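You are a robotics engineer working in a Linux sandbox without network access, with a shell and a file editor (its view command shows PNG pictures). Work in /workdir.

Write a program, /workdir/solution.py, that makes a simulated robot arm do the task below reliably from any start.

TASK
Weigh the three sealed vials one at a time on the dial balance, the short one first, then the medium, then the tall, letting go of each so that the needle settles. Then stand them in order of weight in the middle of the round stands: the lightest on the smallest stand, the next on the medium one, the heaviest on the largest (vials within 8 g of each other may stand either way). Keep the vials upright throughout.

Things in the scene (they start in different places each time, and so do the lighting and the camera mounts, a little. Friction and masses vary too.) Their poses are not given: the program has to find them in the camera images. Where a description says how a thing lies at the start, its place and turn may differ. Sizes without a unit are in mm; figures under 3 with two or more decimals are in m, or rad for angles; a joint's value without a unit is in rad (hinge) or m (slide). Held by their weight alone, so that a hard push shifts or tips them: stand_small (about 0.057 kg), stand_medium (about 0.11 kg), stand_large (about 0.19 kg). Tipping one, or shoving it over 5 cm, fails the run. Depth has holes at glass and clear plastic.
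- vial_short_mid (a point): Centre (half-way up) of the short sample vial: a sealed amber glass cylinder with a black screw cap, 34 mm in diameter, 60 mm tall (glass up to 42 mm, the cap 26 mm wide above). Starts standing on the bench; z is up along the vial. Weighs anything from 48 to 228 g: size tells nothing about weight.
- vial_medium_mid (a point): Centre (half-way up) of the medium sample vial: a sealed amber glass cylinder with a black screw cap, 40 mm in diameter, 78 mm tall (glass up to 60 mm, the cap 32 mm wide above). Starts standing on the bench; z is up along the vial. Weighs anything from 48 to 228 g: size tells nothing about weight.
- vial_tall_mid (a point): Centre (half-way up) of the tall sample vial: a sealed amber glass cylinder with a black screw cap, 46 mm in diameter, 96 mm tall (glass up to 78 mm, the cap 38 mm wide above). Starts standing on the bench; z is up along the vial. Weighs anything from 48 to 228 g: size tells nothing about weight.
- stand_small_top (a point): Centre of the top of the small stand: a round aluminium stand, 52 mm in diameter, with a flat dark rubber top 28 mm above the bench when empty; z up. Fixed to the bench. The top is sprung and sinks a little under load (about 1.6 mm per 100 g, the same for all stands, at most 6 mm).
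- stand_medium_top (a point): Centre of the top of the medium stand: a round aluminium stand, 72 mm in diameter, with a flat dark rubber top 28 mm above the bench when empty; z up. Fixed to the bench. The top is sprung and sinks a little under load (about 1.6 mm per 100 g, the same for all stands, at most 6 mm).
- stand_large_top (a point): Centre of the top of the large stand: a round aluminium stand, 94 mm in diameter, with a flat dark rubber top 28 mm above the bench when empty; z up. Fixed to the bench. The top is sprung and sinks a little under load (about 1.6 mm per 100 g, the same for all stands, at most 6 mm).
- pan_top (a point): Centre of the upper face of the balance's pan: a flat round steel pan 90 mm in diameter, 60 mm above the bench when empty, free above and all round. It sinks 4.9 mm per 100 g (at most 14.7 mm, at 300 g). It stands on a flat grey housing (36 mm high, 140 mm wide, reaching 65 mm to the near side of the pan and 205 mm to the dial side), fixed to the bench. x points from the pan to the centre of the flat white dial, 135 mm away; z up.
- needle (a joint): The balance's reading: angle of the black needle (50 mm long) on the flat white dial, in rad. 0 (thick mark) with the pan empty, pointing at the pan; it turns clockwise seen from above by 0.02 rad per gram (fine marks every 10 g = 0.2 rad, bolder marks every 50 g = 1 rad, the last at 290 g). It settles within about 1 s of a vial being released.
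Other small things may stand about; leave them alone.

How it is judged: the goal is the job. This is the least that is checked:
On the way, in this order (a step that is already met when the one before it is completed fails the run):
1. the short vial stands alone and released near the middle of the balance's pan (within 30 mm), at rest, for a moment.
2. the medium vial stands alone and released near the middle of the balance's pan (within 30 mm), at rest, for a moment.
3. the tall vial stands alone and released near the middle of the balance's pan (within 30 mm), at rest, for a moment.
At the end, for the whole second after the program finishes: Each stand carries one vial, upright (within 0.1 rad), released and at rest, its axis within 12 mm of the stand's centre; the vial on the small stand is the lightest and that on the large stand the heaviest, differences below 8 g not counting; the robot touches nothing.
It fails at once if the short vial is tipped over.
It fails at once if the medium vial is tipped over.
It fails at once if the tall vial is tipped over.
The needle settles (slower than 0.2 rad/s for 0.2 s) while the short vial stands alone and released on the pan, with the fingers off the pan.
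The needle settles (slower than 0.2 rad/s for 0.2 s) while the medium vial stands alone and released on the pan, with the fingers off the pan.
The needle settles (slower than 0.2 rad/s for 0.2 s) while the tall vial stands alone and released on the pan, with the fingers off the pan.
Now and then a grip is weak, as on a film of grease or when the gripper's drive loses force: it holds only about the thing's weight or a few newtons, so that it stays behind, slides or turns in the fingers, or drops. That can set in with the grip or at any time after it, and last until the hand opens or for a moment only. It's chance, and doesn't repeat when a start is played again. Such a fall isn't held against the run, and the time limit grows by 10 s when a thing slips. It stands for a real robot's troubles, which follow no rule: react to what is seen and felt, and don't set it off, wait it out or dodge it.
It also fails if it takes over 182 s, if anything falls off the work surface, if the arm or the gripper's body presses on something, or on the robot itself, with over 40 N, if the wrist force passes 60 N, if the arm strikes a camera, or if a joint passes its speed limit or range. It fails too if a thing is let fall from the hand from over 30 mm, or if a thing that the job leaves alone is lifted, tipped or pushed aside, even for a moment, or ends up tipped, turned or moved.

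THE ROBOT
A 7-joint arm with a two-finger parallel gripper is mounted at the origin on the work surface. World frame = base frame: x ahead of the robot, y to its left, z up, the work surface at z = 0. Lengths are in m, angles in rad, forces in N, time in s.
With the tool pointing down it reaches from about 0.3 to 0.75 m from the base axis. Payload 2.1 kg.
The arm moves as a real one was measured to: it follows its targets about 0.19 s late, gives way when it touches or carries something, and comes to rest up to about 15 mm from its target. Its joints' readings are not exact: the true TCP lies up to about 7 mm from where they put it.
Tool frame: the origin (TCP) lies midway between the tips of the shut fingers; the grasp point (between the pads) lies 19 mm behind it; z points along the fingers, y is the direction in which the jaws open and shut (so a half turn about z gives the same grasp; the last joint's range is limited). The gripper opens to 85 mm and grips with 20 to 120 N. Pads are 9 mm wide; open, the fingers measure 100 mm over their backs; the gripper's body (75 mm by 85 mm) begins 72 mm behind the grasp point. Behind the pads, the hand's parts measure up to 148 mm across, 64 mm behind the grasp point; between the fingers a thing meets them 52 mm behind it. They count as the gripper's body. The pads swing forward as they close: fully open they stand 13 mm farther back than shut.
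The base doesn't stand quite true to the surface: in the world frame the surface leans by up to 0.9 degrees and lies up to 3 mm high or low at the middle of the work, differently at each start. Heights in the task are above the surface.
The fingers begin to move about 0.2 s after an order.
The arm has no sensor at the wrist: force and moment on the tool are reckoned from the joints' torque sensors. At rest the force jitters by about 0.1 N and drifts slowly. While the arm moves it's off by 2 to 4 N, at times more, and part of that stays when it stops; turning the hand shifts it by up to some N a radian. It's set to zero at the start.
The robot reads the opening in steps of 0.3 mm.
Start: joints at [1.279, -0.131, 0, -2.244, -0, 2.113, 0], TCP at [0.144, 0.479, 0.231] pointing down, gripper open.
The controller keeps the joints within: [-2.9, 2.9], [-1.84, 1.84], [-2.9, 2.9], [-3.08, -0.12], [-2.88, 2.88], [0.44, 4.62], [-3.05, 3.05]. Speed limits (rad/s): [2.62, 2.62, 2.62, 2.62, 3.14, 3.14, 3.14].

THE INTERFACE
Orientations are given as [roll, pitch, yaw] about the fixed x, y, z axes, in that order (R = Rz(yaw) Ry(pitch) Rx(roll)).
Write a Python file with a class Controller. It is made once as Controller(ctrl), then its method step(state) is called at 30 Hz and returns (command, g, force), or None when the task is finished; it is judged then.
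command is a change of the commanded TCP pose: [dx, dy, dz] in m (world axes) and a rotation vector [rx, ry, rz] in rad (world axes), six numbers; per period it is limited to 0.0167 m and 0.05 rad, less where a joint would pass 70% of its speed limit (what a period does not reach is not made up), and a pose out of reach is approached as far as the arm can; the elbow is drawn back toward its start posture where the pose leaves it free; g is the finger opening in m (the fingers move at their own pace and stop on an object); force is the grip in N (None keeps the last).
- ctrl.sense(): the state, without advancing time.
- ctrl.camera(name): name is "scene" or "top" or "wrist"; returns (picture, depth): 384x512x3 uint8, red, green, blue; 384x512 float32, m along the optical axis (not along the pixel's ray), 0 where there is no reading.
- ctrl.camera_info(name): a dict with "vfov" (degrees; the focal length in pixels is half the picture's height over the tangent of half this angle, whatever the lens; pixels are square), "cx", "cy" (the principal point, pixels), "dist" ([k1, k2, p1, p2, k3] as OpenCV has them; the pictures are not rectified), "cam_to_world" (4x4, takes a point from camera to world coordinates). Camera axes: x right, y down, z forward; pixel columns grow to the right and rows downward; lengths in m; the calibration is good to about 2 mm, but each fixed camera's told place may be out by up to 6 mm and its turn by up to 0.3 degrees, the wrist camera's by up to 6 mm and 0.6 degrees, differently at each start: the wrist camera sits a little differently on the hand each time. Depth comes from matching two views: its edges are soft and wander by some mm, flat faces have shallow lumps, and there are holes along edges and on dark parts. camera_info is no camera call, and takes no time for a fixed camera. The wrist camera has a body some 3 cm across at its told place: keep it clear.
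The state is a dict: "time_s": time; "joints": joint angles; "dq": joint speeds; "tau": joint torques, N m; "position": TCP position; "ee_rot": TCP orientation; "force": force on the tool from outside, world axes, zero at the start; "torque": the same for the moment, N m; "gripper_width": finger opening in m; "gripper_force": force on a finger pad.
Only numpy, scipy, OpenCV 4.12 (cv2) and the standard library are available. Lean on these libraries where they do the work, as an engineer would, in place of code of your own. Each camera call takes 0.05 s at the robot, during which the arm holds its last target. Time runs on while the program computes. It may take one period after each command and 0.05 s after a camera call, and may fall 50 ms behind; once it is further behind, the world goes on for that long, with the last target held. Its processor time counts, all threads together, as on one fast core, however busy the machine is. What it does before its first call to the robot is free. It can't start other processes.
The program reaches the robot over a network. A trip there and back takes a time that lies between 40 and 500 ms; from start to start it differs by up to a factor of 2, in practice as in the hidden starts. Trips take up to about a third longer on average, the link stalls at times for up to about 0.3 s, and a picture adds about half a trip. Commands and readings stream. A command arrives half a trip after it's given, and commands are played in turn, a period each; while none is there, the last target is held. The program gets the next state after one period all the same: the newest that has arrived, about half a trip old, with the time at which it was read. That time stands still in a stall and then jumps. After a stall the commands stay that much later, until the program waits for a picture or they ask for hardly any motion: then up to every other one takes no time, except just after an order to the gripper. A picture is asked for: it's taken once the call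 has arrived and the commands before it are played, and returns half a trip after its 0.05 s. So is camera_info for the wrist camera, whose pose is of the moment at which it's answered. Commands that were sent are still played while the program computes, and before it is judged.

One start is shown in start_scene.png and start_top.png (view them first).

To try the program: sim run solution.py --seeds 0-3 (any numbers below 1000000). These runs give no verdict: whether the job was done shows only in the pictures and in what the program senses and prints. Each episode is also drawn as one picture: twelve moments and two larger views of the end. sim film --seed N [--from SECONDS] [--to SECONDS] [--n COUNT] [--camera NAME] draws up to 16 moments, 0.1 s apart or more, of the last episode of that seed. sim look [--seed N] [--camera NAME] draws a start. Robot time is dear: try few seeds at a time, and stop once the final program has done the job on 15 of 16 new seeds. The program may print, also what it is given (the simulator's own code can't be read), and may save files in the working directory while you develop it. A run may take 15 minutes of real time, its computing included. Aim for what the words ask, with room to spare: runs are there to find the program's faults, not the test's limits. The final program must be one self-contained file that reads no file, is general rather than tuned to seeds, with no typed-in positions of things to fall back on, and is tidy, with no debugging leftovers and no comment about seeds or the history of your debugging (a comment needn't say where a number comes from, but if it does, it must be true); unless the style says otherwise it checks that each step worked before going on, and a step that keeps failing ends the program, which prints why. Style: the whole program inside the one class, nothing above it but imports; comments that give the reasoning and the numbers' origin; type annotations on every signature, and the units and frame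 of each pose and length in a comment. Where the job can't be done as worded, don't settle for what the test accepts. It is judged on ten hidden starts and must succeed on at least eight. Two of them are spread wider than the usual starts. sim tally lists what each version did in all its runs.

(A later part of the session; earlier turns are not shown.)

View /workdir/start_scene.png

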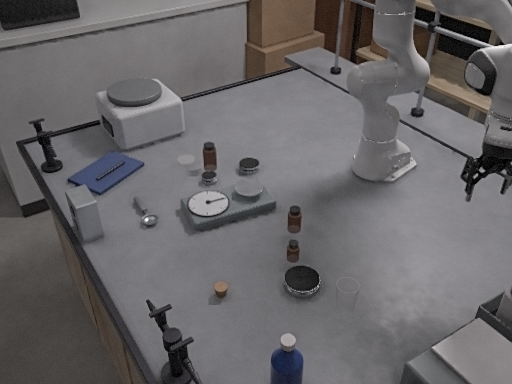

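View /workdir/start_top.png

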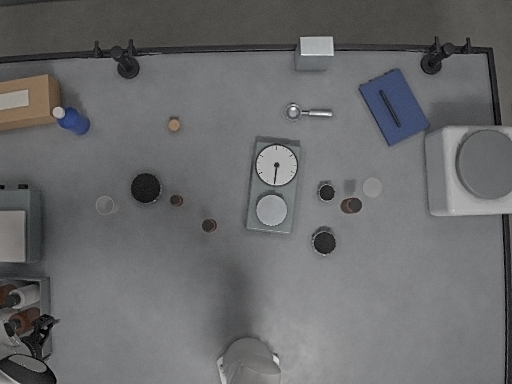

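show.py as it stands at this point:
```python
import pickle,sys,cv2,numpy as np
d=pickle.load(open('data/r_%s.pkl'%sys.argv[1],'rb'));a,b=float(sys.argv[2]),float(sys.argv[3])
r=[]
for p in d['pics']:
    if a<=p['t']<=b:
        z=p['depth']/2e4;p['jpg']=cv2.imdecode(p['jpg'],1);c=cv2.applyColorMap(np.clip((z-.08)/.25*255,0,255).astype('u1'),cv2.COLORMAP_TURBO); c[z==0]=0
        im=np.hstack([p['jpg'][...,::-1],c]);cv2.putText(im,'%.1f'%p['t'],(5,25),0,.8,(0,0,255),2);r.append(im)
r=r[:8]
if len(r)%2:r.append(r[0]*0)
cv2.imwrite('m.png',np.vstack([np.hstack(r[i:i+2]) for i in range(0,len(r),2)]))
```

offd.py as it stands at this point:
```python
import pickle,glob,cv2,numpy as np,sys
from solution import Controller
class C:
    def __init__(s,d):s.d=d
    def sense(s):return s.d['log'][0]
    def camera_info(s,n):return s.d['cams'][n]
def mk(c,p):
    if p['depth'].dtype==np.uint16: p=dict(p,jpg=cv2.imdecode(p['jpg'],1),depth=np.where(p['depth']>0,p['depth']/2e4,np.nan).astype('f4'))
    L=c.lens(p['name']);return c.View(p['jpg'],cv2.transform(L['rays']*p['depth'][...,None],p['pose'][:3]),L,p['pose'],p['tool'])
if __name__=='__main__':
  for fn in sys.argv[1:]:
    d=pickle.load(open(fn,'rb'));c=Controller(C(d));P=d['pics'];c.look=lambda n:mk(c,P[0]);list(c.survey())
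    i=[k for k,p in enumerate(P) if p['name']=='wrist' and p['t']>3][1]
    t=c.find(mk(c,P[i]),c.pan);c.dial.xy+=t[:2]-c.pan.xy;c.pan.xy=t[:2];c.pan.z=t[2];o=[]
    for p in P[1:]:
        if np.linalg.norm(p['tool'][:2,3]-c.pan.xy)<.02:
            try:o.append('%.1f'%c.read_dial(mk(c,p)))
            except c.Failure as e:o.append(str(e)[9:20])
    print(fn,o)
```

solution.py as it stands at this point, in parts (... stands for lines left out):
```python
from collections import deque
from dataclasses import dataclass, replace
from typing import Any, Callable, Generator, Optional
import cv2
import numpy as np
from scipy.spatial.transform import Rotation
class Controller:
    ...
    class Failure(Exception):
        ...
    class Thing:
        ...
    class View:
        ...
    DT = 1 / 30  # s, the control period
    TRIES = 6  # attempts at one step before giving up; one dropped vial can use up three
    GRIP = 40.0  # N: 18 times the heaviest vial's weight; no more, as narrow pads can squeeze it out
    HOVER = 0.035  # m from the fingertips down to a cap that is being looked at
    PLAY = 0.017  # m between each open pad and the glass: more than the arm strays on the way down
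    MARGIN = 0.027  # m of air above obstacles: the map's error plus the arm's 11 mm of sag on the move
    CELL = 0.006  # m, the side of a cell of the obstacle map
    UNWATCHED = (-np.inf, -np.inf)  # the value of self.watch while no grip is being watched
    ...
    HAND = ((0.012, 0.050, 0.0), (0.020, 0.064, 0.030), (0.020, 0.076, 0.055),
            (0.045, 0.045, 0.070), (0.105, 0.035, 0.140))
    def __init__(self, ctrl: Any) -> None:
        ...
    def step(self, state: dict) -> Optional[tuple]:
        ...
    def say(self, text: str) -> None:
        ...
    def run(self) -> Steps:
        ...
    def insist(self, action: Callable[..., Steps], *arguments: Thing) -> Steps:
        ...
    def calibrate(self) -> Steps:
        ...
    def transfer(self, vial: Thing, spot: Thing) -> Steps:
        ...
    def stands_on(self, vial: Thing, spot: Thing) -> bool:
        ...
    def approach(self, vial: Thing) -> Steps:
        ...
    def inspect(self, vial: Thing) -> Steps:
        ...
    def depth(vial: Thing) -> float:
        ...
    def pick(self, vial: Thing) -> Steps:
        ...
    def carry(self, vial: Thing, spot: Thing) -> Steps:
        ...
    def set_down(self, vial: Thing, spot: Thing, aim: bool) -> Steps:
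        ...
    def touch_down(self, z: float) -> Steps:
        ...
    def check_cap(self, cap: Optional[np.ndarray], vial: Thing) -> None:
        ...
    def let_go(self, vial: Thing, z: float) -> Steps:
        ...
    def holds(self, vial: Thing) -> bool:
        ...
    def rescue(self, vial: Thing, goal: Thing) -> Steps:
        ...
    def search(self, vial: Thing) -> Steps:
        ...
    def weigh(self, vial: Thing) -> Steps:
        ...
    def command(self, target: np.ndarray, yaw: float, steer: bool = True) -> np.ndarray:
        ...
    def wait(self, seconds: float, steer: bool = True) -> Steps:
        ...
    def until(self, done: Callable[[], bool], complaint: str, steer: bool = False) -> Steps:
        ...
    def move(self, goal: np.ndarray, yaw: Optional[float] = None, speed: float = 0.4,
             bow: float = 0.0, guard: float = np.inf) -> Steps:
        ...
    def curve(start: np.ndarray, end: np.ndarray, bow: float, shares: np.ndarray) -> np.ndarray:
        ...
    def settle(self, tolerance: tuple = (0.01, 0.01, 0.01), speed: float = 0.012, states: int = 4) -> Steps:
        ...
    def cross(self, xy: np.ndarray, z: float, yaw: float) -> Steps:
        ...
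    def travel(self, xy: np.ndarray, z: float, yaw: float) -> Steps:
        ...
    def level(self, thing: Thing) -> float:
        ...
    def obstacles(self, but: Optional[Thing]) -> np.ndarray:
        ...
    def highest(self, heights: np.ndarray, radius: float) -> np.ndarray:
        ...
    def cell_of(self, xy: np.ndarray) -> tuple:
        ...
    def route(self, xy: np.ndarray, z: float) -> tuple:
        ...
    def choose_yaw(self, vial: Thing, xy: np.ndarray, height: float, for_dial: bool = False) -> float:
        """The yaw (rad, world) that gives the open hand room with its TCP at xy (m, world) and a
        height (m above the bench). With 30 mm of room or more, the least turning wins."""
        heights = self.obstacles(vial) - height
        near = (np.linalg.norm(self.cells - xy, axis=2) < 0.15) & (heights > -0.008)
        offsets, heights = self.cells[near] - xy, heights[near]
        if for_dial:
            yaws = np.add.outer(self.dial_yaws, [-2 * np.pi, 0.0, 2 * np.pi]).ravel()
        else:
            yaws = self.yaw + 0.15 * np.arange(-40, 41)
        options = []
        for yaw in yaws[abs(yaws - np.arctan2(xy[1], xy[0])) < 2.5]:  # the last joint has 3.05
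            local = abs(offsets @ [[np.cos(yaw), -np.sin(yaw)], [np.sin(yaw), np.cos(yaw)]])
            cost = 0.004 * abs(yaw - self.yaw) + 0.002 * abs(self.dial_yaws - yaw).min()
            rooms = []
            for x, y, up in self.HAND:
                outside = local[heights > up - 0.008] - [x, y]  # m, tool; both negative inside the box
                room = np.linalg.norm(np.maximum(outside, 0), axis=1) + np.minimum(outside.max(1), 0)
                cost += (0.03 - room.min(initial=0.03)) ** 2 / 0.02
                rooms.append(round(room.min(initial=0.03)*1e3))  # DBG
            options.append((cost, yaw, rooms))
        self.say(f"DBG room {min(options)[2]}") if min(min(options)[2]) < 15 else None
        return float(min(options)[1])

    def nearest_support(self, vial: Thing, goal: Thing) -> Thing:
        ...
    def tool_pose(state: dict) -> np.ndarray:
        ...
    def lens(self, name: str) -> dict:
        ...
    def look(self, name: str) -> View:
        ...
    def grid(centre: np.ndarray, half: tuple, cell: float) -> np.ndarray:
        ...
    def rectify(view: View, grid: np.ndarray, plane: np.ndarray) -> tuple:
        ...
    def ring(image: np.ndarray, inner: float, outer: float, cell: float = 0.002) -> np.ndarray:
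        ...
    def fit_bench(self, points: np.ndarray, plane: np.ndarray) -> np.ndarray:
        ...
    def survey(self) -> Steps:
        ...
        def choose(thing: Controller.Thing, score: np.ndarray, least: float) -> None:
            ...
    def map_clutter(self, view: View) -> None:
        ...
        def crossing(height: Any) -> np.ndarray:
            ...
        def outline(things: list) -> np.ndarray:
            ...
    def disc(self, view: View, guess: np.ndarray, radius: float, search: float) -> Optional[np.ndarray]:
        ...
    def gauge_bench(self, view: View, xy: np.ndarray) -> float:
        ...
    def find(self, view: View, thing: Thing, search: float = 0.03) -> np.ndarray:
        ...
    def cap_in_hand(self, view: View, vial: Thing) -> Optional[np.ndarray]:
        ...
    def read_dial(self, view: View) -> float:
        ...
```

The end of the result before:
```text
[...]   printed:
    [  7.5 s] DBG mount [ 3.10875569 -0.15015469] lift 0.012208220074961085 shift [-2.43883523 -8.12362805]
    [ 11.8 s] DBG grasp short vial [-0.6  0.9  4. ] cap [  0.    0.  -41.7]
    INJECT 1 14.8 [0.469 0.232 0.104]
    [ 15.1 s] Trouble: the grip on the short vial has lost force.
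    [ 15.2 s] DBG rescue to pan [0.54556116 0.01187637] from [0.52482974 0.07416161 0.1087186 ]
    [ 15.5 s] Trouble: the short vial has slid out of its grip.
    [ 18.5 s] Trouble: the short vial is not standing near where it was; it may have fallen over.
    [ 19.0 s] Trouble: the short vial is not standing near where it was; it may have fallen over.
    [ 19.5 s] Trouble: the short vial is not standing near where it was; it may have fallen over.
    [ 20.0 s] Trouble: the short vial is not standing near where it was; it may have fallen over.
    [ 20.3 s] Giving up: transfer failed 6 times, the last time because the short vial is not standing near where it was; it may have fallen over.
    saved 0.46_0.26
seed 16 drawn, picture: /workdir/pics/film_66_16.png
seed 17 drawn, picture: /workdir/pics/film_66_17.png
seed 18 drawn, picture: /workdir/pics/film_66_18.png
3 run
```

```bash
cd /workdir; python3 show.py 0.53_-0.27 18 18.9; cp m.png m1.png; python3 show.py 0.46_0.26 18.3 19.3; python3 -c "
import cv2,numpy as np
cv2.imwrite('m.png',np.vstack([cv2.imread('m1.png')[:384],cv2.imread('m.png')[:384]])[:,:1024])"
```

View /workdir/m.png

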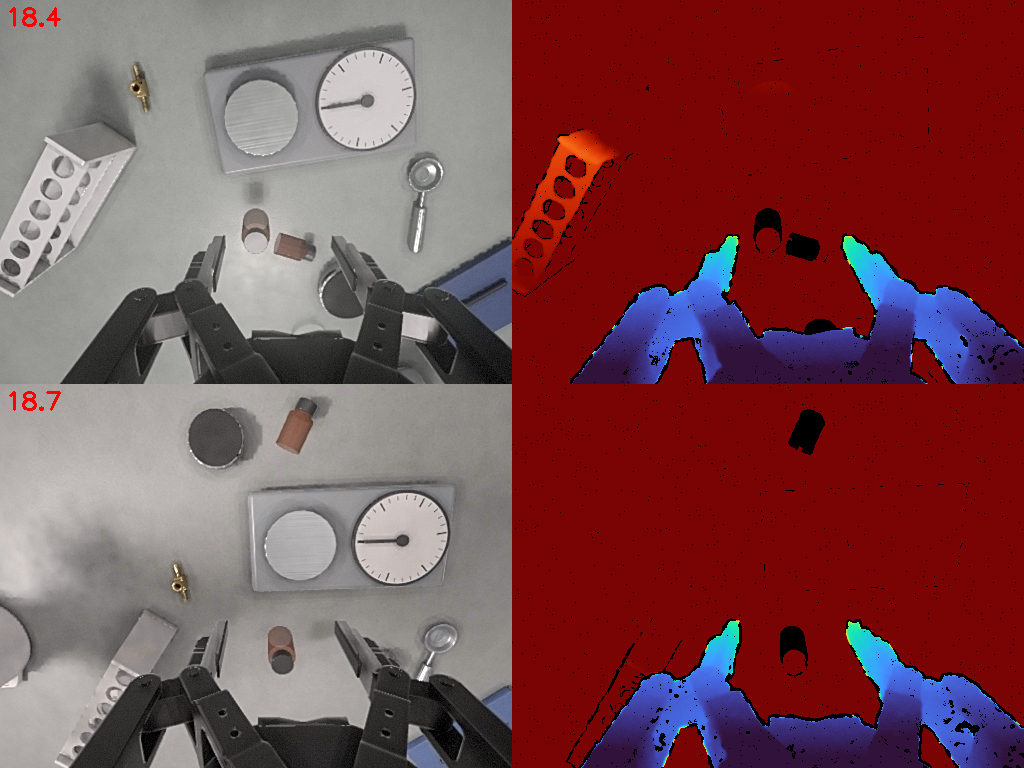

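```bash
cd /workdir; cp solution.py v4dbg.py; python3 - <<'E'
s=open('solution.py').read()
s=s.replace("            rooms = []\n","").replace("options.append((cost, yaw, rooms))","options.append((cost, yaw))")
s=''.join(l for l in s.splitlines(True) if 'DBG' not in l)
open('solution.py','w').write(s)
E
cat solution.py; awk 'length>120' solution.py | wc -l
```

```text
from collections import deque
from dataclasses import dataclass, replace
from typing import Any, Callable, Generator, Optional

import cv2
import numpy as np
from scipy.spatial.transform import Rotation


class Controller:
    """Weighs three vials on the dial balance and stands them in order of weight.

    The overhead camera finds everything once and maps the clutter. It and the joint readings are
    each some mm out, so whatever is gripped or loaded is measured again by the wrist camera from
    just above it, where the arm's own error cancels. The job is one generator that yields a
    command per period, so it reads from top to bottom.

    Units are m, rad, s and N unless a name says grams. "World" is the base frame as the joint
    readings give it. "Tool" has its origin at the TCP, z along the fingers and y along the jaws'
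    travel. The tool always points down, so its pose is a world position and a yaw.
    """

    Steps = Generator[np.ndarray, None, Any]  # yields commands: world [dx, dy, dz, rx, ry, rz]

    class Failure(Exception):
        """A step did not work; the text says why."""

    @dataclass(eq=False)
    class Thing:
        """An upright cylinder with a flat round top; with no size, a spot on the bench."""

        name: str
        radius: float = 0.0  # m, of the top face
        height: float = 0.0  # m, from foot to top face
        body: float = 0.0  # m, greatest radius
        xy: Optional[np.ndarray] = None  # m, world: its axis
        base: float = 0.0  # m above the bench: what it stands on
        z: Optional[float] = None  # m, world: its top face, once the wrist camera has seen it
        lost: bool = False  # True if it has to be looked for around xy

    @dataclass
    class View:
        """One camera shot."""

        picture: np.ndarray  # RGB
        points: np.ndarray  # m, world, one per pixel; NaN where there is no depth
        lens: dict  # the camera's info, with its matrix "K" (pixels)
        pose: np.ndarray  # 4x4, m: camera to world
        tool: np.ndarray  # 4x4, m: tool to world

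    DT = 1 / 30  # s, the control period
    TRIES = 6  # attempts at one step before giving up; one dropped vial can use up three
    GRIP = 40.0  # N: 18 times the heaviest vial's weight; no more, as narrow pads can squeeze it out
    HOVER = 0.035  # m from the fingertips down to a cap that is being looked at
    PLAY = 0.017  # m between each open pad and the glass: more than the arm strays on the way down
    MARGIN = 0.027  # m of air above obstacles: the map's error plus the arm's 11 mm of sag on the move
    CELL = 0.006  # m, the side of a cell of the obstacle map
    UNWATCHED = (-np.inf, -np.inf)  # the value of self.watch while no grip is being watched
    # The open hand as boxes about the tool axis, m: half size along tool x and y, and height of the
    # underside above the TCP. Pads, finger joints, knuckles, body, camera; all on the generous side.
    HAND = ((0.012, 0.050, 0.0), (0.020, 0.064, 0.030), (0.020, 0.076, 0.055),
            (0.045, 0.045, 0.070), (0.105, 0.035, 0.140))

    def __init__(self, ctrl: Any) -> None:
        self.ctrl = ctrl
        # Sizes in m, from the task's description; the dial's radius and height were measured.
        self.vials = [self.Thing("short vial", 0.013, 0.060, 0.017),
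                      self.Thing("medium vial", 0.016, 0.078, 0.020),
                      self.Thing("tall vial", 0.019, 0.096, 0.023)]
        self.stands = [self.Thing("small stand", 0.026, 0.028, 0.026),
                       self.Thing("medium stand", 0.036, 0.028, 0.036),
                       self.Thing("large stand", 0.047, 0.028, 0.047)]
        self.pan = self.Thing("pan", 0.045, 0.060, 0.045)
        self.dial = self.Thing("dial", 0.055, 0.040, 0.055)

        self.cells = self.grid(np.array([0.5, 0.0]), (0.45, 0.75), self.CELL)  # m, world xy
        self.clutter = np.zeros(self.cells.shape[:2], np.float32)  # m above the bench, per cell
        self.bench = np.zeros(3)  # the overhead camera's bench: world z = bench . [x, y, 1], m
        self.lift = 0.0  # m by which the wrist camera last saw the bench above that plane
        self.dial_yaws = np.zeros(2)  # rad, world: tool yaws that show the dial from over the pan
        self.lenses: dict = {}
        self.mount = np.eye(4)  # m: wrist camera to tool

        self.state = ctrl.sense()
        self.fresh = True  # False while the link stalls and the state is an old one
        self.target = self.state["position"].copy()  # m, world: where the TCP is meant to be
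        self.yaw = float(self.state["ee_rot"][2])  # rad, world: where tool x is meant to point
        self.trail = deque([np.r_[self.target, self.yaw]] * 22, maxlen=22)  # the last 0.7 s of both
        self.opening = 0.085  # m, ordered
        self.held: Optional[Controller.Thing] = None
        self.cap = np.zeros(3)  # m, tool: the middle of the held vial's top face
        self.watch = self.UNWATCHED  # the least opening (m) and pad force (N) of a sound grip
        self.below: Optional[Controller.Thing] = None  # the vial just measured under the hand
        self.stop = self.target[:2]  # m, world: where the hand was when a step last failed
        self.job = self.run()

    def step(self, state: dict) -> Optional[tuple]:
        self.fresh = state["time_s"] > self.state["time_s"]
        self.state = state
        try:
            return next(self.job), self.opening, self.GRIP
        except StopIteration:
            self.say("Done.")
        except self.Failure as why:
            self.say(f"Giving up: {why}.")
        return None

    def say(self, text: str) -> None:
        print(f"[{self.state['time_s']:5.1f} s] {text}")

    # ------------------------------------------------------------------------------ the job

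    def run(self) -> Steps:
        yield from self.insist(self.survey)
        yield from self.insist(self.calibrate)
        grams = {}
        for vial in self.vials:
            yield from self.insist(self.approach, vial)
            home = self.Thing("bench", xy=vial.xy)
            yield from self.insist(self.transfer, vial, self.pan)
            grams[vial] = yield from self.insist(self.weigh, vial)
            # Its stand is unknown until all are weighed, so it waits where it stood: a free spot.
            if vial is not self.vials[-1]:
                yield from self.insist(self.transfer, vial, home)
        stand_of = dict(zip(sorted(grams, key=grams.get), self.stands))
        for vial in reversed(self.vials):  # the tall one first: the hand is still over it
            yield from self.insist(self.transfer, vial, stand_of[vial])

    def insist(self, action: Callable[..., Steps], *arguments: Thing) -> Steps:
        """Runs a step until it works, at most TRIES times."""
        for _ in range(self.TRIES):
            try:
                return (yield from action(*arguments))
            except self.Failure as why:
                reason = why
                self.say(f"Trouble: {why}.")
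                self.watch, self.stop = self.UNWATCHED, self.state["position"][:2]
                yield from self.wait(0.1)
        raise self.Failure(f"{action.__name__} failed {self.TRIES} times, the last time because {reason}")

    def calibrate(self) -> Steps:
        """Finds how far the wrist camera sits sideways from its told place.

        That error turns with the hand while the pan stays put, so two looks at the pan, 2.6 rad
        of yaw apart and from about the range of all later looks, give both.
        """
        xy, z = self.pan.xy, self.level(self.pan) + 0.07  # m, world
        seen, turns = [], []
        for side in (1.3, -1.3):
            yield from self.travel(xy, z, np.arctan2(xy[1], xy[0]) + side)
            yield from self.settle()
            view = self.look("wrist")
            seen.append(self.find(view, self.pan))
            turns.append(view.tool[:2, :2])
        error = np.linalg.solve(turns[0] - turns[1], (seen[0] - seen[1])[:2])  # m, tool
        if np.linalg.norm(error) > 0.015:  # well beyond the stated 6 mm and 0.6 degrees
            raise self.Failure("two looks at the pan disagree")
        self.mount[:2, 3] -= error
        self.pan.z = seen[1][2]
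        # What the overhead camera is out by at the pan, it is about out by everywhere.
        shift = seen[1][:2] - turns[1] @ error - xy  # m, world
        self.cells = self.cells + shift
        for thing in self.vials + self.stands + [self.pan, self.dial]:
            thing.xy = thing.xy + shift
        # Just past side-on the dial lies in the picture's upper half, clear of the fingers.
        along = self.dial.xy - self.pan.xy  # m, world
        self.dial_yaws = np.arctan2(along[1], along[0]) + np.array([1.8, -1.8])

    def transfer(self, vial: Thing, spot: Thing) -> Steps:
        """Stands the vial in the middle of the spot and sees that it is there."""
        if self.held:  # left from an attempt that failed
            yield from self.rescue(vial, spot)
        if self.below is not vial:
            yield from self.approach(vial)
        if not self.stands_on(vial, spot):
            yield from self.pick(vial)
            yield from self.carry(vial, spot)
            yield from self.set_down(vial, spot, aim=True)
            yield from self.inspect(vial)
        miss = np.linalg.norm(vial.xy - spot.xy) * 1e3  # mm
        if not self.stands_on(vial, spot):
            raise self.Failure(f"the {vial.name} is {miss:.0f} mm off its place on the {spot.name}")
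        self.say(f"The {vial.name} is on the {spot.name}, {miss:.1f} mm from the aim.")

    def stands_on(self, vial: Thing, spot: Thing) -> bool:
        """Whether the vial is on the spot, within about half the 12 or 30 mm that are allowed."""
        miss = np.linalg.norm(vial.xy - spot.xy)  # m
        if spot in self.stands:
            return vial.base == spot.height and spot.z is not None and miss < 0.007
        return vial.base == spot.height and miss < 0.015

    def approach(self, vial: Thing) -> Steps:
        """Brings the open hand over a vial, turned to fit between its neighbours, and measures it."""
        if vial.lost:
            yield from self.search(vial)
        self.opening = 2 * (vial.body + self.PLAY)
        yaw = self.choose_yaw(vial, vial.xy, vial.base + vial.height - self.depth(vial))
        yield from self.travel(vial.xy, self.level(vial) + self.HOVER, yaw)
        yield from self.inspect(vial)

    def inspect(self, vial: Thing) -> Steps:
        """Measures the standing vial under the hand."""
        yield from self.settle()
        vial.lost = True  # and stays so if it is not found
        top = self.find(self.look("wrist"), vial)  # m, world
        vial.xy, vial.z, vial.lost = top[:2], top[2], False
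        self.below = vial

    @staticmethod
    def depth(vial: Thing) -> float:
        """How far (m) below its top face the TCP goes to grip a vial.

        The pads take the glass about or above its middle, so that it hangs upright. The tips stay
        at least 16 mm above its foot, and the cap at least 16 mm short of the palm.
        """
        return min(0.055, vial.height - 0.016)

    def pick(self, vial: Thing) -> Steps:
        """Grips the vial under the hand and sees that it comes along."""
        yield from self.move(np.r_[vial.xy, vial.z + 0.015], speed=0.15)
        yield from self.move(np.r_[vial.xy, vial.z - self.depth(vial)], speed=0.11, guard=10.0)
        # A slippery vial that is off the narrow pads' middle is squeezed out, so the hand is centred
        # by sight, and comes truly to rest: the fingers take 0.5 s to arrive.
        for _ in range(3):
            yield from self.settle((0.0015, 0.004, 0.004), 0.005, 9)
            view = self.look("wrist")
            cap = self.cap_in_hand(view, vial)
            if cap is None:
                yield from self.let_go(vial, vial.z + self.HOVER)
                raise self.Failure(f"the {vial.name} is not seen between the open fingers")
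            if abs(cap[0]) < 0.002:
                break
            along = view.tool[:3, 0] * [1, 1, 0]  # world: tool x, level
            yield from self.move(self.target + along * ((view.tool[:3, 3] - self.target) @ along + cap[0]))
        self.opening, self.held, self.cap = 0.0, vial, cap
        yield from self.until(lambda: self.state["gripper_width"] < 2 * vial.body + 0.002, "the fingers do not close")
        yield from self.wait(0.15, steer=False)
        # A good grip reads about 2 mm less than the glass's diameter.
        if abs(self.state["gripper_width"] - (2 * vial.body - 0.002)) > 0.004:
            raise self.Failure(f"the fingers missed the {vial.name}'s glass")
        # A sound grip keeps the ordered force. If the glass slides out, the fingers close by 8 mm or more.
        self.watch = (self.state["gripper_width"] - 0.004, 0.85 * self.GRIP)

        # A short lift first: a vial that slides now is still between the fingers when it lands.
        clear = self.state["position"][2] + 0.016  # m, world: more than the pan rises with it
        yield from self.move(np.r_[self.target[:2], clear + 0.012], speed=0.1)
        yield from self.until(lambda: self.state["position"][2] > clear, "the arm does not rise", steer=True)
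        cap = self.cap_in_hand(self.look("wrist"), vial)
        self.check_cap(cap, vial)
        self.cap = cap

    def carry(self, vial: Thing, spot: Thing) -> Steps:
        """Brings the held vial over the spot."""
        hang = vial.height + self.cap[2]  # m from the TCP down to the foot
        yaw = self.choose_yaw(vial, spot.xy, spot.height + hang, spot is self.pan)
        if spot in self.stands:
            # The vial would hide the stand from straight above: stop with the camera over it.
            aside = (spot.radius + 0.015) * np.array([np.cos(yaw), np.sin(yaw)])  # m, world
            yield from self.cross(spot.xy + aside, self.level(spot) + hang + 0.04, yaw)
            yield from self.settle()
            view = self.look("wrist")
            top = self.find(view, spot)  # m, world
            spot.xy, spot.z = top[:2], top[2]
            self.check_cap(self.cap_in_hand(view, vial), vial)
        yield from self.cross(spot.xy, self.level(spot) + hang + self.MARGIN, yaw)

    def set_down(self, vial: Thing, spot: Thing, aim: bool) -> Steps:
        """Lowers the held vial onto the spot below, lets go and backs off upward.

        A doubtful grip goes without aim, straight down: if the vial has slid and stands already,
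        steering sideways would bring it to the pads' edges, which squeeze it out.
        """
        yield from self.settle((0.015, 0.015, 0.015), 0.04)
        view = self.look("wrist")
        self.gauge_bench(view, spot.xy)
        cap = self.cap_in_hand(view, vial)
        if cap is None and not self.holds(vial):
            raise self.Failure(f"the {vial.name} has left the fingers")
        if aim:
            self.check_cap(cap, vial)
< truncated lines 281-559 >
...= np.linalg.norm(spots - here, axis=1)
            options.append((gaps.min() + 0.04, self.Thing("bench", xy=spots[gaps.argmin()])))
        return min(options, key=lambda option: option[0])[1]

    # ------------------------------------------------------------------------------- vision

    @staticmethod
    def tool_pose(state: dict) -> np.ndarray:
        """4x4, m: tool to world."""
        pose = np.eye(4)
        pose[:3, :3] = Rotation.from_euler("xyz", state["ee_rot"]).as_matrix()
        pose[:3, 3] = state["position"]
        return pose

    def lens(self, name: str) -> dict:
        """A camera's info, with its matrix and each pixel's ray (camera frame, unit depth)."""
        if name not in self.lenses:
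            lens = dict(self.ctrl.camera_info(name))
            focal = 192 / np.tan(np.radians(lens["vfov"]) / 2)  # pixels
            lens["K"] = np.array([[focal, 0, lens["cx"]], [0, focal, lens["cy"]], [0, 0, 1]])
            x, y = cv2.initInverseRectificationMap(lens["K"], lens["dist"], None, np.eye(3), (512, 384), cv2.CV_32FC1)
            lens["rays"] = np.dstack([x, y, np.ones_like(x)])
            self.lenses[name] = lens
        return self.lenses[name]

    def look(self, name: str) -> View:
        lens = self.lens(name)
        picture, depth = self.ctrl.camera(name)
        tool = self.tool_pose(self.ctrl.sense())  # the newest state is as old as the picture
        pose = tool @ self.mount if name == "wrist" else lens["cam_to_world"]
        depth = np.where(depth > 0, depth, np.float32("nan"))
        return self.View(picture, cv2.transform(lens["rays"] * depth[..., None], pose[:3]), lens, pose, tool)

    @staticmethod
    def grid(centre: np.ndarray, half: tuple, cell: float) -> np.ndarray:
        """World xy (m) of cells (m) within half sizes (m) of a centre; rows go with x."""
        axes = [c + cell * np.arange(-round(h / cell), round(h / cell) + 1) for c, h in zip(centre, half)]
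        return np.dstack(np.meshgrid(*axes, indexing="ij"))

    @staticmethod
    def rectify(view: View, grid: np.ndarray, plane: np.ndarray) -> tuple:
        """The view as cast on a plane (world z = plane . [x, y, 1], m), where level discs are true
        circles: per cell the colour, and how far (m) above the plane the thing seen there is."""
        local = (np.dstack([grid, grid @ plane[:2] + plane[2]]) - view.pose[:3, 3]) @ view.pose[:3, :3]
        rays = local[..., :2] / local[..., 2:]
        # OpenCV's lens model, written out because projectPoints is slow for so many points.
        k1, k2, p1, p2, k3 = view.lens["dist"]
        r2 = (rays ** 2).sum(2, keepdims=True)
        rays = rays * (1 + r2 * (k1 + r2 * (k2 + r2 * k3)) + 2 * (rays @ [p2, p1])[..., None]) + r2 * [p2, p1]
        pixels = (rays * view.lens["K"][0, 0] + view.lens["K"][:2, 2]).astype(np.float32)
        colour = cv2.remap(view.picture, pixels, None, cv2.INTER_LINEAR).astype(np.float32)
        points = cv2.remap(view.points, pixels, None, cv2.INTER_NEAREST, borderValue=(np.nan,) * 3)
        return colour, points[..., 2] - points[..., :2] @ plane[:2] - plane[2]

    @staticmethod
    def ring(image: np.ndarray, inner: float, outer: float, cell: float = 0.002) -> np.ndarray:
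        """Per cell (m), the image's mean between an inner and an outer radius (m) around it."""
        size = int(outer / cell) + 1
        distance = np.hypot(*np.mgrid[-size:size + 1, -size:size + 1]) * cell
        kernel = ((distance >= inner) & (distance <= outer)).astype(np.float32)
        return cv2.filter2D(image.astype(np.float32), -1, kernel / kernel.sum())

    def fit_bench(self, points: np.ndarray, plane: np.ndarray) -> np.ndarray:
        """Fits a plane (world z = plane . [x, y, 1], m) to ever closer points (m, world)."""
        design = np.c_[points[:, :2], np.ones(len(points))]
        for band in (0.025, 0.012, 0.006, 0.005):
            near = abs(points[:, 2] - design @ plane) < band
            if near.sum() < 100:
                raise self.Failure("the bench is not in the picture")
            plane = np.linalg.lstsq(design[near], points[near, 2], rcond=None)[0]
        return plane

    def survey(self) -> Steps:
        """Finds the things from overhead, each as a disc of its known size at its known height."""
        yield from self.wait(self.DT)
        self.mount = np.linalg.inv(self.tool_pose(self.state)) @ self.lens("wrist")["cam_to_world"]
        view = self.look("top")
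        points = view.points[::3, ::3].reshape(-1, 3)
        self.bench = self.fit_bench(points[np.all(abs(points[:, :2] - [0.5, 0]) < [0.3, 0.45], axis=1)], np.zeros(3))
        grid = self.grid(np.array([0.5, 0.0]), (0.4, 0.62), 0.002)  # m, world: all the arm can reach
        in_reach = abs(np.linalg.norm(grid, axis=2) - 0.525) < 0.275

        def choose(thing: Controller.Thing, score: np.ndarray, least: float) -> None:
            if score.max() < least:
                raise self.Failure(f"the {thing.name} is not in the overhead picture")
            thing.xy = grid.reshape(-1, 2)[score.argmax()].copy()

        # A cap: a small top with nothing as high around it, next to the hole that glass leaves.
        free = in_reach
        for vial in reversed(self.vials):
            _, over = self.rectify(view, grid, self.bench + [0, 0, vial.height])
            top = self.ring(np.nan_to_num(np.exp(-(over / 0.009) ** 2)), 0, vial.radius - 0.002)
            crowd = self.ring(over > -0.015, vial.radius + 0.008, vial.radius + 0.020)
            glass = self.ring(np.isnan(over), vial.radius - 0.002, vial.radius + 0.012)
            choose(vial, (top - 2 * crowd) * np.clip(glass / 0.2, 0.3, 1) * free, 0.2)
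            free = free & (np.linalg.norm(grid - vial.xy, axis=2) > vial.body + 0.012)

        # A stand: dark and colourless up to its radius and no further; its depth may have holes.
        colour, over = self.rectify(view, grid, self.bench + [0, 0, self.stands[0].height])
        grey = colour.mean(2)
        rubber = ((grey < 0.62 * cv2.medianBlur(grey.astype(np.uint8), 101))
                  & (colour.max(2) < 1.2 * colour[..., 1] + 3) & ~(abs(over) > 0.014))
        for stand in self.stands:
            solid = np.clip(self.ring(abs(over) < 0.010, 0, stand.radius - 0.004) / 0.3, 0, 1)
            spill = self.ring(rubber & (over > -0.013), stand.radius + 0.001, stand.radius + 0.009)
            choose(stand, (self.ring(rubber, 0, stand.radius - 0.004) * solid - spill) * in_reach, 0.6)

        # The pan stands free; the dial is white inside a darker rim, 135 mm from it.
        _, over = self.rectify(view, grid, self.bench + [0, 0, self.pan.height])
        choose(self.pan, (self.ring(abs(over) < 0.011, 0, 0.043) - self.ring(over > -0.010, 0.050, 0.062)) * in_reach, 0.6)
        colour, over = self.rectify(view, grid, self.bench + [0, 0, self.dial.height])
        white = colour.mean(2) / np.median(grey)
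        beside = abs(np.linalg.norm(grid - self.pan.xy, axis=2) - 0.135) < 0.012
        choose(self.dial, (self.ring(white, 0.040, 0.056) - self.ring(white, 0.060, 0.068)) * beside, 0.2)
        self.map_clutter(view)

    def map_clutter(self, view: View) -> None:
        """Maps the height of all that stays put, from the overhead view."""
        colour, over = self.rectify(view, self.cells, self.bench)
        camera = view.pose[:3, 3]  # m, world

        def crossing(height: Any) -> np.ndarray:
            """Where (m, world xy) the ray to each cell passes a height (m above the bench)."""
            return camera[:2] + (self.cells - camera[:2]) * (1 - height / camera[2])

        def outline(things: list) -> np.ndarray:
            """The cells that things hide, with 9 mm more for the depth's soft edges."""
            return np.any([np.linalg.norm(crossing(height) - thing.xy, axis=2) < thing.body + 0.009
                           for thing in things for height in np.linspace(0, thing.height, 3)], axis=0)

        # Vials move, so they are left out here and obstacles() adds them where they are.
        known = outline(self.vials + self.stands)
        heights = np.where(known, 0, np.nan_to_num(over)).astype(np.float32)
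        xy = crossing(heights[..., None])
        # The bench's depth scatters by about 3 mm. The arm lies in the plane of base axis and TCP.
        across = np.array([self.target[1], -self.target[0]]) / np.linalg.norm(self.target[:2])
        solid = (heights > 0.012) & (cv2.blur(heights, (3, 3)) > 0.008) & (abs(xy @ across) > 0.11)
        # Things too flat for the depth still show as marks: nothing may be stood on those.
        grey = colour.mean(2)
        self.clutter[:] = 0.005 * ((abs(grey - cv2.medianBlur(grey.astype(np.uint8), 31)) > 0.25 * grey) & ~known)
        np.maximum.at(self.clutter, self.cell_of(xy[solid]), heights[solid])
        for support in self.stands + [self.pan]:
            self.clutter[np.linalg.norm(self.cells - support.xy, axis=2) < support.body + 0.003] = support.height
        # Any other sizeable hole in the depth is clear ware; it is taken to be 90 mm tall.
        holes = (np.isnan(over) & ~known & ~outline([self.pan, self.dial])).astype(np.uint8)
        holes = cv2.morphologyEx(holes, cv2.MORPH_OPEN, np.ones((3, 3), np.uint8))
        self.clutter = np.maximum(self.clutter, 0.09 * self.highest(holes, 0.012), dtype=np.float32)

    def disc(self, view: View, guess: np.ndarray, radius: float, search: float) -> Optional[np.ndarray]:
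        """The middle (m, world) of a level face of a radius (m), if there is one within search (m)
        of a guess (m, world) and 9 mm of its height. Glare hides a cap's colour, so depth decides."""
        grid = self.grid(guess[:2], (radius + search + 0.012,) * 2, 0.002)
        _, over = self.rectify(view, grid, np.array([0, 0, guess[2]]))
        level = abs(over) < 0.009
        # The surround counts double, so that the edge or corner of a larger face does not pass.
        score = self.ring(level, 0, radius - 0.002) - 2 * self.ring(level, radius + 0.004, radius + 0.010)
        score[np.linalg.norm(grid - guess[:2], axis=2) > search] = 0
        if score.max() < 0.4:
            return None
        xy = grid.reshape(-1, 2)[score.argmax()]
        z = guess[2] + np.nanmedian(over[np.linalg.norm(grid - xy, axis=2) < radius - 0.002])

        # Now finely, at the face's own height: the hull bridges the holes that dark faces have.
        grid = self.grid(xy, (radius + 0.010,) * 2, 0.001)
        _, over = self.rectify(view, grid, np.array([0, 0, z]))
        face = ((abs(over) < 0.004) & (np.linalg.norm(grid - xy, axis=2) < radius + 0.007)).astype(np.uint8)
        face = cv2.morphologyEx(face, cv2.MORPH_CLOSE, np.ones((3, 3), np.uint8))
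        face = cv2.morphologyEx(face, cv2.MORPH_OPEN, np.ones((5, 5), np.uint8))
        if not face.any():
            return None
        face = cv2.fillConvexPoly(face, cv2.convexHull(cv2.findNonZero(face)), 1) > 0
        if abs(np.sqrt(face.sum() / np.pi) * 0.001 - radius) > 0.005:
            return None
        return np.r_[grid[face].mean(0), z]

    def gauge_bench(self, view: View, xy: np.ndarray) -> float:
        """Measures the bench's height (m, world) at xy (m, world) in a wrist view."""
        plane = self.fit_bench(view.points[::6, ::6].reshape(-1, 3), self.bench + [0, 0, self.lift])
        self.lift = (plane - self.bench) @ np.r_[xy, 1.0]
        return plane @ np.r_[xy, 1.0]

    def find(self, view: View, thing: Thing, search: float = 0.03) -> np.ndarray:
        """The middle (m, world) of a thing's top in a wrist view, within search (m) of its place."""
        sunk = 0.007 if thing.base == self.pan.height else 0.0  # m: a vial sinks the pan 2 to 11 mm
        z = self.gauge_bench(view, thing.xy) + thing.base + thing.height - sunk
        top = self.disc(view, np.r_[thing.xy, z], thing.radius, search)
        if top is None:
            raise self.Failure(f"the {thing.name} is not seen where it should be")
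        return top

    def cap_in_hand(self, view: View, vial: Thing) -> Optional[np.ndarray]:
        """The middle (m, tool) of the cap between the fingers, if it is seen; the jaws set its y to 0."""
        local = cv2.transform(view.points, np.linalg.inv(view.tool)[:3])  # m, tool
        between = local[(np.hypot(local[..., 0], local[..., 1]) < 0.7 * vial.radius)
                        & (local[..., 2] > -0.066) & (local[..., 2] < 0.006)]
        if len(between) < 30:
            return None
        # The pads pass through the cap's level, so all that lies beside the cap is blanked.
        points = np.where(abs(local[..., 1:2]) < vial.radius, view.points, np.nan)
        guess = view.tool[:3] @ np.r_[np.median(between, axis=0), 1.0]  # m, world
        top = self.disc(replace(view, points=points), guess, vial.radius, 0.015)
        if top is None:
            return None
        # From this close the top 4 mm of the cap's near side count as face, which pulls the
        # middle about 1.5 mm toward the camera.
        return (top - view.tool[:3, 3]) @ view.tool[:3, :3] * [1, 0, 1] + [0.0015, 0, 0]

    def read_dial(self, view: View) -> float:
        """The grams that the needle shows: its clockwise turn from pointing at the pan."""
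        grid = self.grid(self.dial.xy, (0.08, 0.08), 0.001)
        z = self.pan.z - self.pan.height + self.dial.height + 0.003  # m, world: the needle's level
        grey = self.rectify(view, grid, np.array([0, 0, z]))[0].mean(2)
        contrast = self.ring(grey, 0.012, 0.040, 0.001) - self.ring(grey, 0, 0.007, 0.001)
        contrast[np.linalg.norm(grid - self.dial.xy, axis=2) > 0.025] = 0
        hub = grid.reshape(-1, 2)[contrast.argmax()]  # m, world: a black disc on white
        offsets = grid - hub
        # From 14 to 38 mm out, between the hub's shadow and the marks, the darkest ray is the needle.
        row, column = np.unravel_index(contrast.argmax(), contrast.shape)
        rays = cv2.warpPolar(grey, (38, 360), (float(column), float(row)), 38, cv2.WARP_FILL_OUTLIERS)
        shades = rays[:, 14:].mean(1)
        if shades.min() >= 0.8 * np.median(shades):
            raise self.Failure("no needle shows on the dial")
        angle = np.radians(shades.argmin())
        ray = np.array([np.sin(angle), np.cos(angle)])  # world xy: the rows go with x
        # Its direction is taken from its own dark cells, so that an error in the hub does not count.
        strip = (abs(offsets @ ray - 0.026) < 0.016) & (abs(offsets @ [ray[1], -ray[0]]) < 0.006)
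        dark = np.maximum((np.median(shades) + shades.min()) / 2 - grey[strip], 0)
        needle = np.linalg.eigh(np.cov(offsets[strip].T, aweights=dark))[1][:, 1]
        needle *= np.sign(needle @ ray)
        zero = self.pan.xy - hub
        grams = (np.arctan2(zero[1], zero[0]) - np.arctan2(needle[1], needle[0])) % (2 * np.pi) / 0.02
        if not 35 < grams < 245:
            raise self.Failure(f"the dial shows {grams:.0f} g, but a vial has 48 to 228 g")
        return float(grams)
1
```

```bash
cd /workdir; sed -n 278,562p solution.py; cat > h.py <<'E'
from offd import *
for fn in sys.argv[1:]:
    d=pickle.load(open(fn,'rb'));c=Controller(C(d));P=d['pics'];c.look=lambda n:mk(c,P[0]);list(c.survey());v=mk(c,P[2]);t=c.find(v,c.pan);c.dial.xy+=t[:2]-c.pan.xy
    r=np.linalg.norm(v.points[...,:2]-c.dial.xy,axis=2);print(round((np.nanmedian(v.points[r<.045][:,2])-t[2]+.06)*1e3,1),end=' ')
E
python3 h.py $(ls -t data/r_* | head -8)
```

```text
            raise self.Failure(f"the {vial.name} has left the fingers")
        if aim:
            self.check_cap(cap, vial)
        top = self.level(spot) + vial.height  # m, world: the cap, once the vial stands
        # The TCP's height (m, world) when the foot touches; with the cap unseen, a range to feel through.
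        first, last = (top, top - self.depth(vial)) if cap is None else (top + cap[2],) * 2
        if aim:
            xy = spot.xy - cap[0] * np.array([np.cos(self.yaw), np.sin(self.yaw)])  # m, world
            yield from self.move(np.r_[xy, first + 0.006], speed=0.12, guard=8.0)
            yield from self.settle((0.0025, 0.0025, 0.003) if spot in self.stands else (0.004, 0.004, 0.003))
        elif view.tool[2, 3] > first + 0.008:
            yield from self.move(np.r_[self.target[:2], first + 0.005], speed=0.12, guard=8.0)
            yield from self.settle((0.015, 0.015, 0.004), 0.04)
        self.watch = self.UNWATCHED  # from here a slide only hastens the landing
        if aim or view.tool[2, 3] > last + 0.004:
            yield from self.touch_down(last)
        vial.xy, vial.base, vial.z = spot.xy, spot.height, top
        yield from self.let_go(vial, top + self.HOVER)

    def touch_down(self, z: float) -> Steps:
        """Creeps down at 15 mm/s until the support pushes back or the TCP is below z (m, world).

        The sprung supports are too soft to be felt well; the arm's lag adds a few mm for them to sink.
        """
        idle = self.state["force"][2]  # N, world
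        while self.state["force"][2] < idle + 3.5 and self.state["position"][2] > z - 0.001:
            if self.target[2] < z - 0.025:
                raise self.Failure("the arm does not come down")
            yield self.command(self.target - [0, 0, 0.015 * self.DT], self.yaw)
        yield from self.wait(0.1, steer=False)

    def check_cap(self, cap: Optional[np.ndarray], vial: Thing) -> None:
        """Fails unless the held vial's cap (m, tool) is still where it was gripped."""
        if cap is None or np.linalg.norm(cap - self.cap) > 0.008:
            raise self.Failure(f"the {vial.name} has slid or turned in the fingers")

    def let_go(self, vial: Thing, z: float) -> Steps:
        """Opens the hand and rises straight to z (m, world)."""
        self.opening = 2 * (vial.body + self.PLAY)
        yield from self.until(lambda: self.state["gripper_width"] > self.opening - 0.012, "the fingers do not open")
        self.held = None
        yield from self.move(np.r_[self.target[:2], z], speed=0.2)

    def holds(self, vial: Thing) -> bool:
        """Whether the fingers are kept apart by the vial, if only by its cap."""
        return self.state["gripper_width"] > 2 * vial.radius - 0.006

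    def rescue(self, vial: Thing, goal: Thing) -> Steps:
        """After a bad grip: stands the vial on the nearest safe place, to be gripped afresh."""
        if not self.holds(vial):
            vial.xy, vial.lost = self.stop, True
            yield from self.let_go(vial, self.target[2] + self.HOVER)
            return
        spot = self.nearest_support(vial, goal)
        if np.linalg.norm(spot.xy - self.target[:2]) > 0.008:
            cap = self.cap_in_hand(self.look("wrist"), vial)
            self.cap = np.zeros(3) if cap is None else cap  # unseen, it may hang by the very tips
            self.watch = (2 * vial.radius - 0.006, -np.inf)
            hang = vial.height + self.cap[2]  # m from the TCP down to the foot
            yaw = self.choose_yaw(vial, spot.xy, spot.height + hang)
            yield from self.cross(spot.xy, self.level(spot) + hang + self.MARGIN, yaw)
        yield from self.set_down(vial, spot, aim=False)

    def search(self, vial: Thing) -> Steps:
        """Looks from high up for a vial that stands somewhere near its last known place."""
        z = max(self.target[2], 0.24)  # m, world: clear of a vial on any support, with a wide view
        yield from self.move(np.r_[self.target[:2], z], speed=0.25)
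        aside = 0.06 * np.array([np.cos(self.yaw), np.sin(self.yaw)])  # m, world: fingers out of the way
        yield from self.cross(vial.xy + aside, z, self.yaw)
        yield from self.settle()
        view = self.look("wrist")
        for other in self.vials:
            if other is not vial:
                view.points[np.linalg.norm(view.points[..., :2] - other.xy, axis=2) < other.body + 0.008] = np.nan
        for base in (0.0, self.stands[0].height, self.dial.height, self.pan.height):
            vial.base = base
            try:
                top = self.find(view, vial, 0.16)  # m, world
            except self.Failure:
                continue
            vial.xy, vial.z, vial.lost = top[:2], top[2], False
            return
        raise self.Failure(f"the {vial.name} is not standing near where it was; it may have fallen over")

    def weigh(self, vial: Thing) -> Steps:
        """The grams of the vial on the pan, once two readings at least 0.2 s apart agree."""
        if np.cos(self.dial_yaws - self.yaw).max() < 0.99:  # a rescue has left the hand turned
            yaw = self.choose_yaw(vial, vial.xy, vial.base + vial.height, for_dial=True)
            yield from self.travel(vial.xy, vial.z + self.HOVER, yaw)
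            yield from self.inspect(vial)
        first = self.read_dial(self.look("wrist"))
        yield from self.wait(0.2)
        second = self.read_dial(self.look("wrist"))
        if abs(second - first) > 1.5:  # 0.03 rad: a settled needle is well under 0.2 rad/s
            raise self.Failure("the needle is still moving")
        self.say(f"The {vial.name} weighs {second:.0f} g.")
        return second

    # ------------------------------------------------------------------------------- motion

    def command(self, target: np.ndarray, yaw: float, steer: bool = True) -> np.ndarray:
        """The command that moves on to a target (m, world) and yaw (rad, world).

        Joint friction leaves the arm several mm short, so its error is integrated into the
        command. The arm is 0.2 to 0.7 s behind, depending on the link; only what lies outside
        the targets of that span counts as error, so mere lag winds nothing up.
        """
        if self.state["gripper_width"] < self.watch[0]:
            raise self.Failure(f"the {self.held.name} has slid out of its grip")
        if self.state["gripper_force"] < self.watch[1]:
            raise self.Failure(f"the grip on the {self.held.name} has lost force")
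        command = np.r_[target - self.target, 0.0, 0.0, yaw - self.yaw]
        self.target, self.yaw = target, yaw
        self.trail.append(np.r_[target, yaw])
        if steer and self.fresh:
            due = np.array(self.trail)[:-6]
            turned = (self.state["ee_rot"][2] - yaw + np.pi) % (2 * np.pi) - np.pi
            actual = np.r_[self.state["position"], yaw + turned]
            error = np.clip(actual, due.min(0), due.max(0)) - actual
            tilt = np.cross(self.tool_pose(self.state)[:3, 2], [0.0, 0.0, -1.0])  # rad, world
            tilt -= np.clip(tilt, -0.005, 0.005)  # chasing the last of it would only shift the TCP
            # Gains of 2/s and 1/s are stable with that lag; the clips bound the push on a contact.
            command[:3] += 2.0 * self.DT * np.clip(error[:3], -0.008, 0.008)
            command[3:] += 1.0 * self.DT * np.clip(np.r_[tilt[:2], error[3]], -0.03, 0.03)
        return command

    def wait(self, seconds: float, steer: bool = True) -> Steps:
        for _ in range(round(seconds / self.DT)):
            yield self.command(self.target, self.yaw, steer)

    def until(self, done: Callable[[], bool], complaint: str, steer: bool = False) -> Steps:
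        """Holds the target until something is so, for 2.5 s at most."""
        for _ in range(75):
            if done():
                return
            yield from self.wait(self.DT, steer)
        raise self.Failure(complaint)

    def move(self, goal: np.ndarray, yaw: Optional[float] = None, speed: float = 0.4,
             bow: float = 0.0, guard: float = np.inf) -> Steps:
        """Glides to a goal (m, world) and yaw (rad, world) at a peak speed (m/s).

        The path bows to its left by bow (m). An upward push of guard (N) sends it back.
        """
        start, start_yaw, idle = self.target, self.yaw, self.state["force"][2]
        self.below = None
        turn = 0.0 if yaw is None else yaw - start_yaw
        length = np.hypot(np.linalg.norm(goal - start), 2.3 * bow)  # m, about the arc's
        # A half cosine, within the speed, 1 m/s^2 and 1.4 rad/s (a command may ask for 1.5).
        seconds = max(np.pi / 2 * length / speed, np.pi * np.sqrt(length / 2), np.pi / 2 * abs(turn) / 1.4)
        count = int(seconds / self.DT) + 1
        shares = (1 - np.cos(np.pi * np.arange(1, count + 1) / count)) / 2
        for share, xy in zip(shares, self.curve(start[:2], goal[:2], bow, shares)):
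            if self.state["force"][2] > idle + guard:
                yield from self.move(start, speed=speed)
                raise self.Failure("the fingers came down on something")
            yield self.command(np.r_[xy, start[2] + share * (goal[2] - start[2])], start_yaw + share * turn)

    @staticmethod
    def curve(start: np.ndarray, end: np.ndarray, bow: float, shares: np.ndarray) -> np.ndarray:
        """Points (m, world xy) at shares of the way along a path that bows left by bow (m)."""
        span = end - start
        left = np.array([-span[1], span[0]]) / max(np.linalg.norm(span), 1e-6)
        return start + np.outer(shares, span) + np.outer(bow * 4 * shares * (1 - shares), left)

    def settle(self, tolerance: tuple = (0.01, 0.01, 0.01), speed: float = 0.012, states: int = 4) -> Steps:
        """Waits until the hand is within a tolerance (m, tool) of its target and, over a number of
        states, below a speed (m/s). At 12 mm/s a picture and its pose agree to under a mm."""
        recent: deque = deque(maxlen=states)
        for count in range(180):
            if self.state["force"][2] > 12.0:  # N, world: in free air it reads under 5
                yield from self.move(self.target + [0, 0, 0.03], speed=0.15)
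                raise self.Failure("the hand presses on something")
            if self.fresh:
                # The turning hand counts with the camera's lever, about 0.1 m.
                recent.append(np.r_[self.state["position"], 0.1 * self.state["joints"][6], self.state["time_s"]])
                spread = np.ptp(recent, axis=0)
                error = (self.state["position"] - self.target) @ self.tool_pose(self.state)[:3, :3]
                slack = max(0.0, count * self.DT - 1.5) * 0.001  # m: stick-slip may hunt for long
                still = len(recent) == states and np.linalg.norm(spread[:4]) < speed * spread[4] + slack / 2
                if still and np.all(abs(error) < np.add(tolerance, slack)):
                    return
            yield from self.wait(self.DT)
        raise self.Failure("the arm does not come to rest at its target")

    def cross(self, xy: np.ndarray, z: float, yaw: float) -> Steps:
        """Goes up and across to xy (m, world) and yaw (rad, world), no lower than z (m, world)."""
        bow, safe = self.route(xy, z)
        if safe > self.target[2] + 0.002:
            yield from self.move(np.r_[self.target[:2], safe], speed=0.25)
        yield from self.move(np.r_[xy, safe], yaw, 0.3 if self.held else 0.45, bow)

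    def travel(self, xy: np.ndarray, z: float, yaw: float) -> Steps:
        """Goes up, across and down to xy and z (m, world) and yaw (rad, world)."""
        yield from self.cross(xy, z, yaw)
        yield from self.move(np.r_[xy, z], speed=0.2)

    # ---------------------------------------------------------------------------- clearance

    def level(self, thing: Thing) -> float:
        """The best knowledge of the height of a thing's top face (m, world)."""
        if thing.z is not None:
            return thing.z
        return self.bench @ np.r_[thing.xy, 1.0] + self.lift + thing.base + thing.height

    def obstacles(self, but: Optional[Thing]) -> np.ndarray:
        """Heights (m above the bench) per cell: the clutter and all vials but one."""
        heights = self.clutter.copy()
        for vial in self.vials:
            if vial is not but:
                inside = np.linalg.norm(self.cells - vial.xy, axis=2) < vial.body + self.CELL / 2
                heights[inside] = vial.base + vial.height
        return heights

    def highest(self, heights: np.ndarray, radius: float) -> np.ndarray:
        """Per cell, the greatest of the heights within a radius (m)."""
        size = 2 * round(radius / self.CELL) + 1
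        return cv2.dilate(heights, cv2.getStructuringElement(cv2.MORPH_ELLIPSE, (size, size)))

    def cell_of(self, xy: np.ndarray) -> tuple:
        """The map's indices of points (m, world xy)."""
        index = np.round((xy - self.cells[0, 0]) / self.CELL).astype(int)
        return tuple(np.clip(index, 0, np.array(self.clutter.shape) - 1).T)

    def route(self, xy: np.ndarray, z: float) -> tuple:
        """The bow (m) and TCP height (m, world, at least z) of a clear way to xy (m, world).

        The hand may turn on the way, so its parts count as discs. Going round a tall thing is
        preferred to going over it, which keeps a vial low and the lifts short.
        """
        heights = self.obstacles(self.held)
        parts = [(np.hypot(x, y), up) for x, y, up in self.HAND]
        if self.held:
            parts.append((self.held.body + 0.005, -self.held.height - self.cap[2]))
        # At speed the arm strays up to 18 mm from its path, and the map is some mm out.
        need = np.max([self.highest(heights, radius + 0.026) - up for radius, up in parts], axis=0)
        start = self.target[:2]
        floor = max(self.bench @ np.r_[end, 1.0] for end in (start, xy)) + self.lift  # m, world
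        ends = np.linalg.norm([start, xy], axis=1)  # m from the base axis
        options = []
        for bow in np.linspace(-0.4, 0.4, 11) * np.linalg.norm(xy - start):
            path = self.curve(start, xy, bow, np.linspace(0, 1, 100))
            reach = np.linalg.norm(path, axis=1)
            beyond = max(0.0, min(0.32, *ends) - reach.min(), reach.max() - max(0.72, *ends))
            safe = max(z, floor + need[self.cell_of(path)].max() + self.MARGIN)
            length = np.linalg.norm(np.diff(path, axis=0), axis=1).sum()
            options.append((length + 3 * safe + 100 * beyond, bow, safe))
        return min(options)[1:]

    def choose_yaw(self, vial: Thing, xy: np.ndarray, height: float, for_dial: bool = False) -> float:
        """The yaw (rad, world) that gives the open hand room with its TCP at xy (m, world) and a
        height (m above the bench). With 30 mm of room or more, the least turning wins."""
        heights = self.obstacles(vial) - height
        near = (np.linalg.norm(self.cells - xy, axis=2) < 0.15) & (heights > -0.008)
        offsets, heights = self.cells[near] - xy, heights[near]
        if for_dial:
            yaws = np.add.outer(self.dial_yaws, [-2 * np.pi, 0.0, 2 * np.pi]).ravel()
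        else:
            yaws = self.yaw + 0.15 * np.arange(-40, 41)
        options = []
        for yaw in yaws[abs(yaws - np.arctan2(xy[1], xy[0])) < 2.5]:  # the last joint has 3.05
            local = abs(offsets @ [[np.cos(yaw), -np.sin(yaw)], [np.sin(yaw), np.cos(yaw)]])
            cost = 0.004 * abs(yaw - self.yaw) + 0.002 * abs(self.dial_yaws - yaw).min()
            for x, y, up in self.HAND:
                outside = local[heights > up - 0.008] - [x, y]  # m, tool; both negative inside the box
                room = np.linalg.norm(np.maximum(outside, 0), axis=1) + np.minimum(outside.max(1), 0)
                cost += (0.03 - room.min(initial=0.03)) ** 2 / 0.02
            options.append((cost, yaw))
        return float(min(options)[1])

    def nearest_support(self, vial: Thing, goal: Thing) -> Thing:
        """The closest place to stand the held vial: where it came from, its goal or bare bench."""
        here = self.target[:2]  # m, world
        heights = self.obstacles(vial)
        # Bare for the open fingers, nothing tall near the knuckles, and well within reach.
        bare = (self.highest(heights, 0.045) == 0) & (self.highest(heights, 0.09) < 0.045)
        spots = self.cells[bare & (abs(np.linalg.norm(self.cells, axis=2) - 0.52) < 0.2) & (self.cells[..., 0] > 0.25)]
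        origin = self.Thing("place it came from", height=vial.base, xy=vial.xy, z=vial.z - vial.height)
        # The two known places are the safer ones, so bare bench has to be 40 mm closer.
        options = [(np.linalg.norm(spot.xy - here), spot) for spot in (origin, goal)]
        if len(spots):
            gaps = np.linalg.norm(spots - here, axis=1)
            options.append((gaps.min() + 0.04, self.Thing("bench", xy=spots[gaps.argmin()])))
        return min(options, key=lambda option: option[0])[1]

42.6 43.7 41.5 42.9 41.4 40.7 43.4 41.3
```

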